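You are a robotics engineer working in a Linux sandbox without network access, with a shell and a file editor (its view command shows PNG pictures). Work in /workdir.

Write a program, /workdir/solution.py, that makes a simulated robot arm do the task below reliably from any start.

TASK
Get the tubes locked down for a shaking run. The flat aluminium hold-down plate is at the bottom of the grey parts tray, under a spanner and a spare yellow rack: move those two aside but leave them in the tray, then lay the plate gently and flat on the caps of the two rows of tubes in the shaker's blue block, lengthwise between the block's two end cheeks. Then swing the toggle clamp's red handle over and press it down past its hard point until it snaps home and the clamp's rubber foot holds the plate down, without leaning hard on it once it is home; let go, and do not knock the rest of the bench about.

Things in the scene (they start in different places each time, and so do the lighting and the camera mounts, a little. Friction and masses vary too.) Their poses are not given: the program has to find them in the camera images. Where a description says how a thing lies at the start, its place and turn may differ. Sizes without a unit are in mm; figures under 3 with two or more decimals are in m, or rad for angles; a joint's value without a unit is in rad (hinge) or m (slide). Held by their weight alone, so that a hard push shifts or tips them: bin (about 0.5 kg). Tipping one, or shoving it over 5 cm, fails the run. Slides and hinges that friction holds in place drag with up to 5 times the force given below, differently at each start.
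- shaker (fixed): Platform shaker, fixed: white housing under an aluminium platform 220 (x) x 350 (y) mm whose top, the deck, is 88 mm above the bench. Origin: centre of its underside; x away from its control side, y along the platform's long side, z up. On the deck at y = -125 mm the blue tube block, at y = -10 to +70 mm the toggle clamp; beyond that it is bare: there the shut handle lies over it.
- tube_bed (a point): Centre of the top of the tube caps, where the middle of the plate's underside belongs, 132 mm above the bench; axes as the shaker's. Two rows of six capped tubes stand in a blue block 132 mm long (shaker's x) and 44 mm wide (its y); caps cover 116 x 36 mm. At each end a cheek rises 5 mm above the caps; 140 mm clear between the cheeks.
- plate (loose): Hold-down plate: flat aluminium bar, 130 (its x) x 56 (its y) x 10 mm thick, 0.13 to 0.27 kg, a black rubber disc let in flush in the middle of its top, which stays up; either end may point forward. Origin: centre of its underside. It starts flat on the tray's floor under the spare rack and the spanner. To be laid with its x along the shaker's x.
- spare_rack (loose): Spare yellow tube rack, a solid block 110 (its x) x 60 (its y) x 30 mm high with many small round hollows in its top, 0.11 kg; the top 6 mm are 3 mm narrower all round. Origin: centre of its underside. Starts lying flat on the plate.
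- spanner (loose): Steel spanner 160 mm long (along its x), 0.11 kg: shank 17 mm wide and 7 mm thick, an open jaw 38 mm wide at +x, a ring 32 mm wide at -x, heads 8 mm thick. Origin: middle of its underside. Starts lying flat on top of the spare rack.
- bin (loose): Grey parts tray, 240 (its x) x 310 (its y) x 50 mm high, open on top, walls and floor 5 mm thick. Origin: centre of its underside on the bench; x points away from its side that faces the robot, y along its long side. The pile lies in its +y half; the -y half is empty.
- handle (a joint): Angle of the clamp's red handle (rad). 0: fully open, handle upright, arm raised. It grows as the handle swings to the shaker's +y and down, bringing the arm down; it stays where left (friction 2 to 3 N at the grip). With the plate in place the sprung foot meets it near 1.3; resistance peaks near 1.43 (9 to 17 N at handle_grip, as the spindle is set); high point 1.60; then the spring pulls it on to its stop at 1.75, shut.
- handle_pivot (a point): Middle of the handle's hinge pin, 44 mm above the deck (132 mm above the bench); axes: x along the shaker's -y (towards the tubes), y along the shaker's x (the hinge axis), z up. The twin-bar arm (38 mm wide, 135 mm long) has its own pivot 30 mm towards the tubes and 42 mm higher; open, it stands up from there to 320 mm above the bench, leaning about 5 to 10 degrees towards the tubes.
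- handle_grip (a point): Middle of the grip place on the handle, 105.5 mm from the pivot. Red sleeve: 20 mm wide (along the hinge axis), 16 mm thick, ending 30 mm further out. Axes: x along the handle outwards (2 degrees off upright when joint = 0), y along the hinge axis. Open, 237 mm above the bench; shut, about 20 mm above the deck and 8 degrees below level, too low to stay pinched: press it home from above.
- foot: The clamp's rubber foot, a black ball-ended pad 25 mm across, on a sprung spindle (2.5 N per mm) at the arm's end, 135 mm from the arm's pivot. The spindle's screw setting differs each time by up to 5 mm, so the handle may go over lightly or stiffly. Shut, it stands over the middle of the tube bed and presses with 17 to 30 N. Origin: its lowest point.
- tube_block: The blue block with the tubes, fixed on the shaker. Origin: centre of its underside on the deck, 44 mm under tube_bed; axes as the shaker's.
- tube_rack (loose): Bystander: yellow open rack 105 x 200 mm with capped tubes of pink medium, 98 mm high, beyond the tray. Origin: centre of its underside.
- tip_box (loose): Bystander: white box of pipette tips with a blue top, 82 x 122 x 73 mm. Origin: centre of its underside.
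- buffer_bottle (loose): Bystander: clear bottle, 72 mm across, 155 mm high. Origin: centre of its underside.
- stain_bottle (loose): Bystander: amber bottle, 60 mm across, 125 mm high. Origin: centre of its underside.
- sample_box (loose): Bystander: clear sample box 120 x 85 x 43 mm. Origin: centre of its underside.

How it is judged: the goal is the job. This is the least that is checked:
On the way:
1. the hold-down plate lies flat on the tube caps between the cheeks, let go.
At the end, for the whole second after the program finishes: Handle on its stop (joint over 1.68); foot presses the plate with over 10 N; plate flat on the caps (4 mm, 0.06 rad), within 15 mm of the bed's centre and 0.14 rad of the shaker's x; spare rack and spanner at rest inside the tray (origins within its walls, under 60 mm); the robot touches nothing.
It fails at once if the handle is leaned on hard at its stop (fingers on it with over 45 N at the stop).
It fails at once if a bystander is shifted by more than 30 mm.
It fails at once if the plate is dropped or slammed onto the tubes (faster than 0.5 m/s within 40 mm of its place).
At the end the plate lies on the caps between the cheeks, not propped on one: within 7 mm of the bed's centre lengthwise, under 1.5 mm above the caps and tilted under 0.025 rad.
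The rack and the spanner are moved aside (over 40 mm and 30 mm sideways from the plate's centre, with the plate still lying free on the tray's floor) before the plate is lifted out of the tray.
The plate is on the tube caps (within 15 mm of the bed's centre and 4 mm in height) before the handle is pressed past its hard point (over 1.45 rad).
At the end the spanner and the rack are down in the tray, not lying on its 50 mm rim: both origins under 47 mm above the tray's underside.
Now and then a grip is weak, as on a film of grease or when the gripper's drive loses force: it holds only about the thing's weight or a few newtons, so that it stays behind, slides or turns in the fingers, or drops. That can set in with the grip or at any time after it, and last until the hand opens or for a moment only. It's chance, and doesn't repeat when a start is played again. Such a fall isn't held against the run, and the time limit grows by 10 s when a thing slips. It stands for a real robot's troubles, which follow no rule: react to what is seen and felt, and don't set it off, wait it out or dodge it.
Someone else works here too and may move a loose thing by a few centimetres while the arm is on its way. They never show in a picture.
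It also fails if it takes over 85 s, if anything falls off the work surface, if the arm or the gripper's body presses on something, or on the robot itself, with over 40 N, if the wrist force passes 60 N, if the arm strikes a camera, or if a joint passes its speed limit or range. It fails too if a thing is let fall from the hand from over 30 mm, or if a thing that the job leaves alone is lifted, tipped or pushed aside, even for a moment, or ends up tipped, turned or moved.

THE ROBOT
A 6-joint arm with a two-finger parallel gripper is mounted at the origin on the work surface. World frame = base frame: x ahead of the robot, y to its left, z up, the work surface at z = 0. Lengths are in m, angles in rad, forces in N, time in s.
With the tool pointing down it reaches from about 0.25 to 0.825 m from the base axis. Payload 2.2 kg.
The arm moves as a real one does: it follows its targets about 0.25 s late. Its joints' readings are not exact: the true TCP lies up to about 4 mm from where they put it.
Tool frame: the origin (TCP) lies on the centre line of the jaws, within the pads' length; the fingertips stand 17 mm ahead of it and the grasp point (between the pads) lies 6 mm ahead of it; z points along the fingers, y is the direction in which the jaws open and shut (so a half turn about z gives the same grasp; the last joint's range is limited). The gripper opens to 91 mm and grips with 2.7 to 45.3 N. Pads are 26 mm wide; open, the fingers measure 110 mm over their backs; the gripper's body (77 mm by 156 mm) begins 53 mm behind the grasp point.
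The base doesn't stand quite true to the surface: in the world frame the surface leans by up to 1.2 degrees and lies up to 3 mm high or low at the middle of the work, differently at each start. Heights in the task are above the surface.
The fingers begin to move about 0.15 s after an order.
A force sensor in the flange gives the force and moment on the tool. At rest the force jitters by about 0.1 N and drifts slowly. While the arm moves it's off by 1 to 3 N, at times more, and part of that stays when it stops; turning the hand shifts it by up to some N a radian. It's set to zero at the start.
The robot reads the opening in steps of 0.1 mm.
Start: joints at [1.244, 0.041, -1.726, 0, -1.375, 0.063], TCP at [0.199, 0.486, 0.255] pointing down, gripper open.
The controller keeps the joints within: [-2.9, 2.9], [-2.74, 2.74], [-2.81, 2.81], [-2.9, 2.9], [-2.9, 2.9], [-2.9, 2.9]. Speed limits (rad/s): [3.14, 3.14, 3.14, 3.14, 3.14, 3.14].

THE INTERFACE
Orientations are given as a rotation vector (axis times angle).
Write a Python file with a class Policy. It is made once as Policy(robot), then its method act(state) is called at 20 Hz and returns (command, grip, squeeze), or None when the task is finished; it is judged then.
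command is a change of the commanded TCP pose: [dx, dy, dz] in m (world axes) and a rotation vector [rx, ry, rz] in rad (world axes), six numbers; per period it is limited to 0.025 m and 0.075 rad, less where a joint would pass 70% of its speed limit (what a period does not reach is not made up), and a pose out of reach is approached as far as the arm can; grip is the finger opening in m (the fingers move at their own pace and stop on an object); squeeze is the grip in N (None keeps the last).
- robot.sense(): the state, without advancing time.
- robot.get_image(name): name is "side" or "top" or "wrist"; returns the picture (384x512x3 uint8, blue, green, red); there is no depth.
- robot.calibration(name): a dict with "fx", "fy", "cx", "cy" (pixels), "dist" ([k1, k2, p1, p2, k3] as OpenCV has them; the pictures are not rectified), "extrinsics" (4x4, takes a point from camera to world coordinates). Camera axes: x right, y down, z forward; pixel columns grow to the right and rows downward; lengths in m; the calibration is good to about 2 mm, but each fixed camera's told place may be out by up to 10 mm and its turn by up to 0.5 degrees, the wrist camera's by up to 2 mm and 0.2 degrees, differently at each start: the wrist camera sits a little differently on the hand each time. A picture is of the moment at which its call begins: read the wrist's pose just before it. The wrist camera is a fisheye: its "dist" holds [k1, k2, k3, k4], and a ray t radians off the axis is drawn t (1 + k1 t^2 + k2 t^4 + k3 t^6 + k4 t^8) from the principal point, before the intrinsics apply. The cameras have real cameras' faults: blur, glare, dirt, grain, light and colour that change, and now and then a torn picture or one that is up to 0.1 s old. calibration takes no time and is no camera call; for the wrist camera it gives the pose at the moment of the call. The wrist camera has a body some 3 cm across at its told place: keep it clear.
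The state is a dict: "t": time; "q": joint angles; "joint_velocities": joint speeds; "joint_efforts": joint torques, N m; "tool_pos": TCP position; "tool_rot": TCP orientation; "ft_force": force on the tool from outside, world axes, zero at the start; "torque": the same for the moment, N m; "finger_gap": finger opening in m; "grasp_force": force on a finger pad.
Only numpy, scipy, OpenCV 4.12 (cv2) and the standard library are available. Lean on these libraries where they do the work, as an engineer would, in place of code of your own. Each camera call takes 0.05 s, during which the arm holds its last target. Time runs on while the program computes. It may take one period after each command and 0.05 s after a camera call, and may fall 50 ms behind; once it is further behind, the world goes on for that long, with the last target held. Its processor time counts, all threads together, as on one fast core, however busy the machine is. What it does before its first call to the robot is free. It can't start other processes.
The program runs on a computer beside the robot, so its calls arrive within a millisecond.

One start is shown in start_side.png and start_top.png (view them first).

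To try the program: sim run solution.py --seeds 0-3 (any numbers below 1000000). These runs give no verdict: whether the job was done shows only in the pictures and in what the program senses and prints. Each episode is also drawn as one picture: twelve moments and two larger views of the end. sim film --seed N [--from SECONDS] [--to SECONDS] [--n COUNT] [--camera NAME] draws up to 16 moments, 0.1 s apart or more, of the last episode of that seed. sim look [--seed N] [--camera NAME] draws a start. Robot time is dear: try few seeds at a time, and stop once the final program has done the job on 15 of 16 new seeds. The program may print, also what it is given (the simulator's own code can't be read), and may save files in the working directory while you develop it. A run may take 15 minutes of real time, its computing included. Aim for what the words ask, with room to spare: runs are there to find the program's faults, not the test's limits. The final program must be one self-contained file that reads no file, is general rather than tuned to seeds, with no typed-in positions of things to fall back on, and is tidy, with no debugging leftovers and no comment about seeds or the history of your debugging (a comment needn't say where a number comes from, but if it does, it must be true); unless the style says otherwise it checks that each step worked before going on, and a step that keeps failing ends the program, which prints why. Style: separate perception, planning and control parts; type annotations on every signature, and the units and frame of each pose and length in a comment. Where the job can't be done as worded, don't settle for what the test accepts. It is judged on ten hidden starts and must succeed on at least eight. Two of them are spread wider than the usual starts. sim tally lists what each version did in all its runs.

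View /workdir/start_side.png

View /workdir/start_top.png

```bash
cd /workdir; ls -la; sim --help; sim run --help; sim look --help; sim film --help; nproc; python3 -V; python3 -c "import matplotlib"
```

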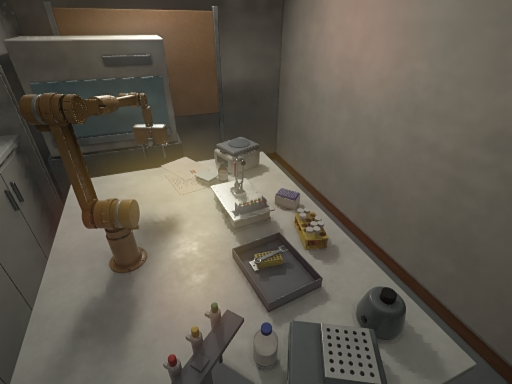

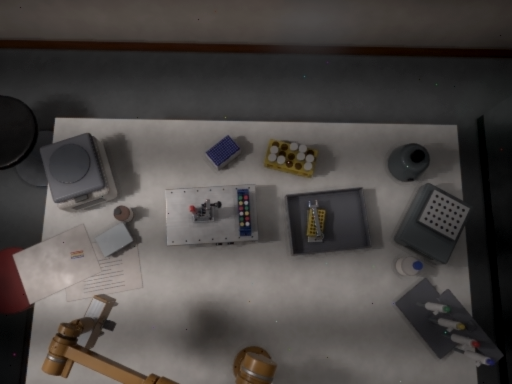

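```text
total 408
drwxr-xr-x  3 agent agent   4096 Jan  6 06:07 .
drwxr-xr-x 23 root  root    4096 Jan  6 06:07 ..
drwxr-xr-x  2 agent agent   4096 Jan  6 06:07 pics
-rw-r--r--  1 agent agent 206635 Jan  1  1970 start_side.png
-rw-r--r--  1 agent agent 194127 Jan  1  1970 start_top.png
usage: sim [-h] {run,look,film,tally} ...

positional arguments:
  {run,look,film,tally}

options:
  -h, --help            show this help message and exit
usage: sim run [-h] [--seeds SEEDS] [--film] program

positional arguments:
  program

options:
  -h, --help     show this help message and exit
  --seeds SEEDS
  --film
usage: sim look [-h] [--seed SEED] [--camera CAMERA]

options:
  -h, --help       show this help message and exit
  --seed SEED
  --camera CAMERA
usage: sim film [-h] [--seed SEED] [--from START] [--to STOP] [--n N]
                [--camera CAMERA]

options:
  -h, --help       show this help message and exit
  --seed SEED
  --from START
  --to STOP
  --n N
  --camera CAMERA
4
Python 3.13.15
Traceback (most recent call last):
  File "<string>", line 1, in <module>
    import matplotlib
ModuleNotFoundError: No module named 'matplotlib'
```

```bash
cd /workdir; mkdir -p d; cat > ex0.py <<'E'
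import numpy as np, cv2, pickle, time
class Policy:
    def __init__(s, robot):
        s.r=robot
        np.set_printoptions(precision=4,suppress=True)
        print(robot.sense())
        D={}
        for n in ('top','side','wrist'):
            c=robot.calibration(n); print(n,c)
            D[n]=(c,robot.get_image(n))
        D['s']=robot.sense()
        pickle.dump(D,open('d/ex0_%d.pkl'%(time.time()*1000),'wb'))
    def act(s,st): return None
E
sim run ex0.py --seeds 0; ls d pics; sim look --seed 1 --camera top; sim look --seed 1 --camera wrist; sim tally
```

```text
seed 0: ran (1.45 s)
  peaks (forces smoothed over 0.04 s; joint_speed as a share of its limit): {'wrist_N': 0.01, 'joint_speed': 0.0}
  printed:
    {'t': 0.0, 'q': array([ 1.2436,  0.0416, -1.727 ,  0.0001, -1.3746,  0.0626]), 'joint_velocities': array([ 0.0008, -0.0006, -0.0021, -0.0009, -0.0019, -0.0002]), 'joint_efforts': array([ -0.0319, -13.927 ,  12.7396,  -0.475 ,  -0.0275,   0.0038]), 'tool_pos': array([0.1993, 0.4853, 0.2547]), 'tool_rot': array([ 2.6089,  1.7487, -0.0022]), 'ft_force': array([0., 0., 0.]), 'torque': array([-0.0001, -0.0012,  0.0007]), 'grasp_force': 0.0, 'finger_gap': 0.091273}
    top {'fx': 424.49600000000004, 'fy': 424.49600000000004, 'cx': 255.5, 'cy': 191.5, 'dist': array([0., 0., 0., 0., 0.]), 'extrinsics': array([[-0.0101, -0.9807,  0.1952,  0.3278],
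           [-0.9999,  0.012 ,  0.0085, -0.0316],
           [-0.0107, -0.1951, -0.9807,  1.6875],
           [ 0.    ,  0.    ,  0.    ,  1.    ]])}
    side {'fx': 279.4773333333333, 'fy': 279.4773333333333, 'cx': 258.60400000000004, 'cy': 194.68933333333334, 'dist': array([0., 0., 0., 0., 0.]), 'extrinsics': array([[ 0.9215, -0.2035,  0.3308,  0.2035],
           [-0.3884, -0.4814,  0.7858, -1.0164],
           [-0.0006, -0.8526, -0.5226,  0.8522],
           [ 0.    ,  0.    ,  0.    ,  1.    ]])}
    wrist {'fx': 143.77599999999998, 'fy': 143.77599999999998, 'cx': 255.7133333333333, 'cy': 191.18533333333335, 'dist': array([ 0.0722, -0.0278,  0.0028, -0.0004]), 'extrinsics': array([[ 0.9243, -0.3691, -0.0967,  0.2337],
           [-0.3816, -0.8934, -0.2373,  0.5458],
           [ 0.0012,  0.2563, -0.9666,  0.3898],
           [ 0.    ,  0.    ,  0.    ,  1.    ]])}
1 run
d:
ex0_1799215706646.pkl

pics:
picture: /workdir/pics/look_1.png
picture: /workdir/pics/look_2.png
version 1, ex0.py: 1 runs, on seeds 0; peak wrist force 0 N, highest fall 0 mm, largest shift of a thing to be left alone 0 mm
The program as it stands hasn't run.
```

View /workdir/pics/look_1.png

View /workdir/pics/look_2.png

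```bash
cd /workdir; for i in 2 3 4 5 6 7 8 9 10 11 12 13; do sim look --seed $i --camera top; done; ls pics
```

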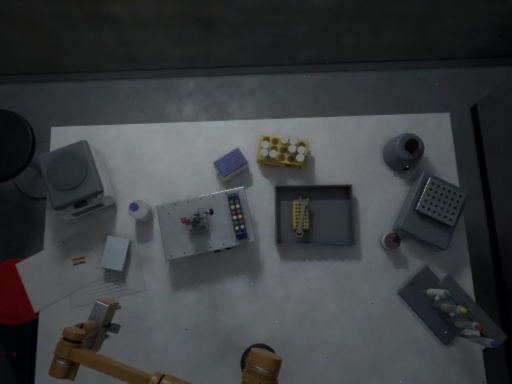

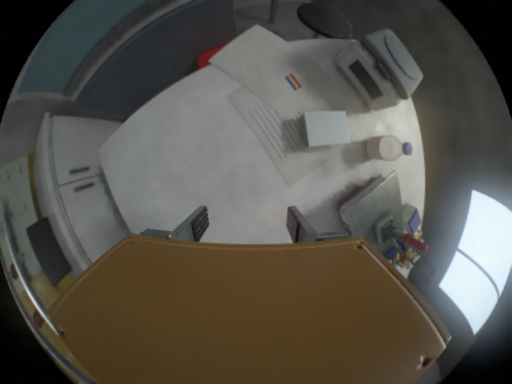

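```text
picture: /workdir/pics/look_3.png
picture: /workdir/pics/look_4.png
picture: /workdir/pics/look_5.png
picture: /workdir/pics/look_6.png
picture: /workdir/pics/look_7.png
picture: /workdir/pics/look_8.png
picture: /workdir/pics/look_9.png
picture: /workdir/pics/look_10.png
picture: /workdir/pics/look_11.png
picture: /workdir/pics/look_12.png
picture: /workdir/pics/look_13.png
picture: /workdir/pics/look_14.png
look_1.png
look_10.png
look_11.png
look_12.png
look_13.png
look_14.png
look_2.png
look_3.png
look_4.png
look_5.png
look_6.png
look_7.png
look_8.png
look_9.png
```

```bash
cd /workdir; python3 -c "
import cv2,numpy as np
ims=[cv2.resize(cv2.imread(f'pics/look_{i}.png')[100:310,110:420],None,fx=2,fy=2,interpolation=cv2.INTER_CUBIC) for i in range(3,15)]
cv2.imwrite('m.png',np.vstack([np.hstack(ims[i:i+3]) for i in range(0,12,3)]))"
```

View /workdir/m.png

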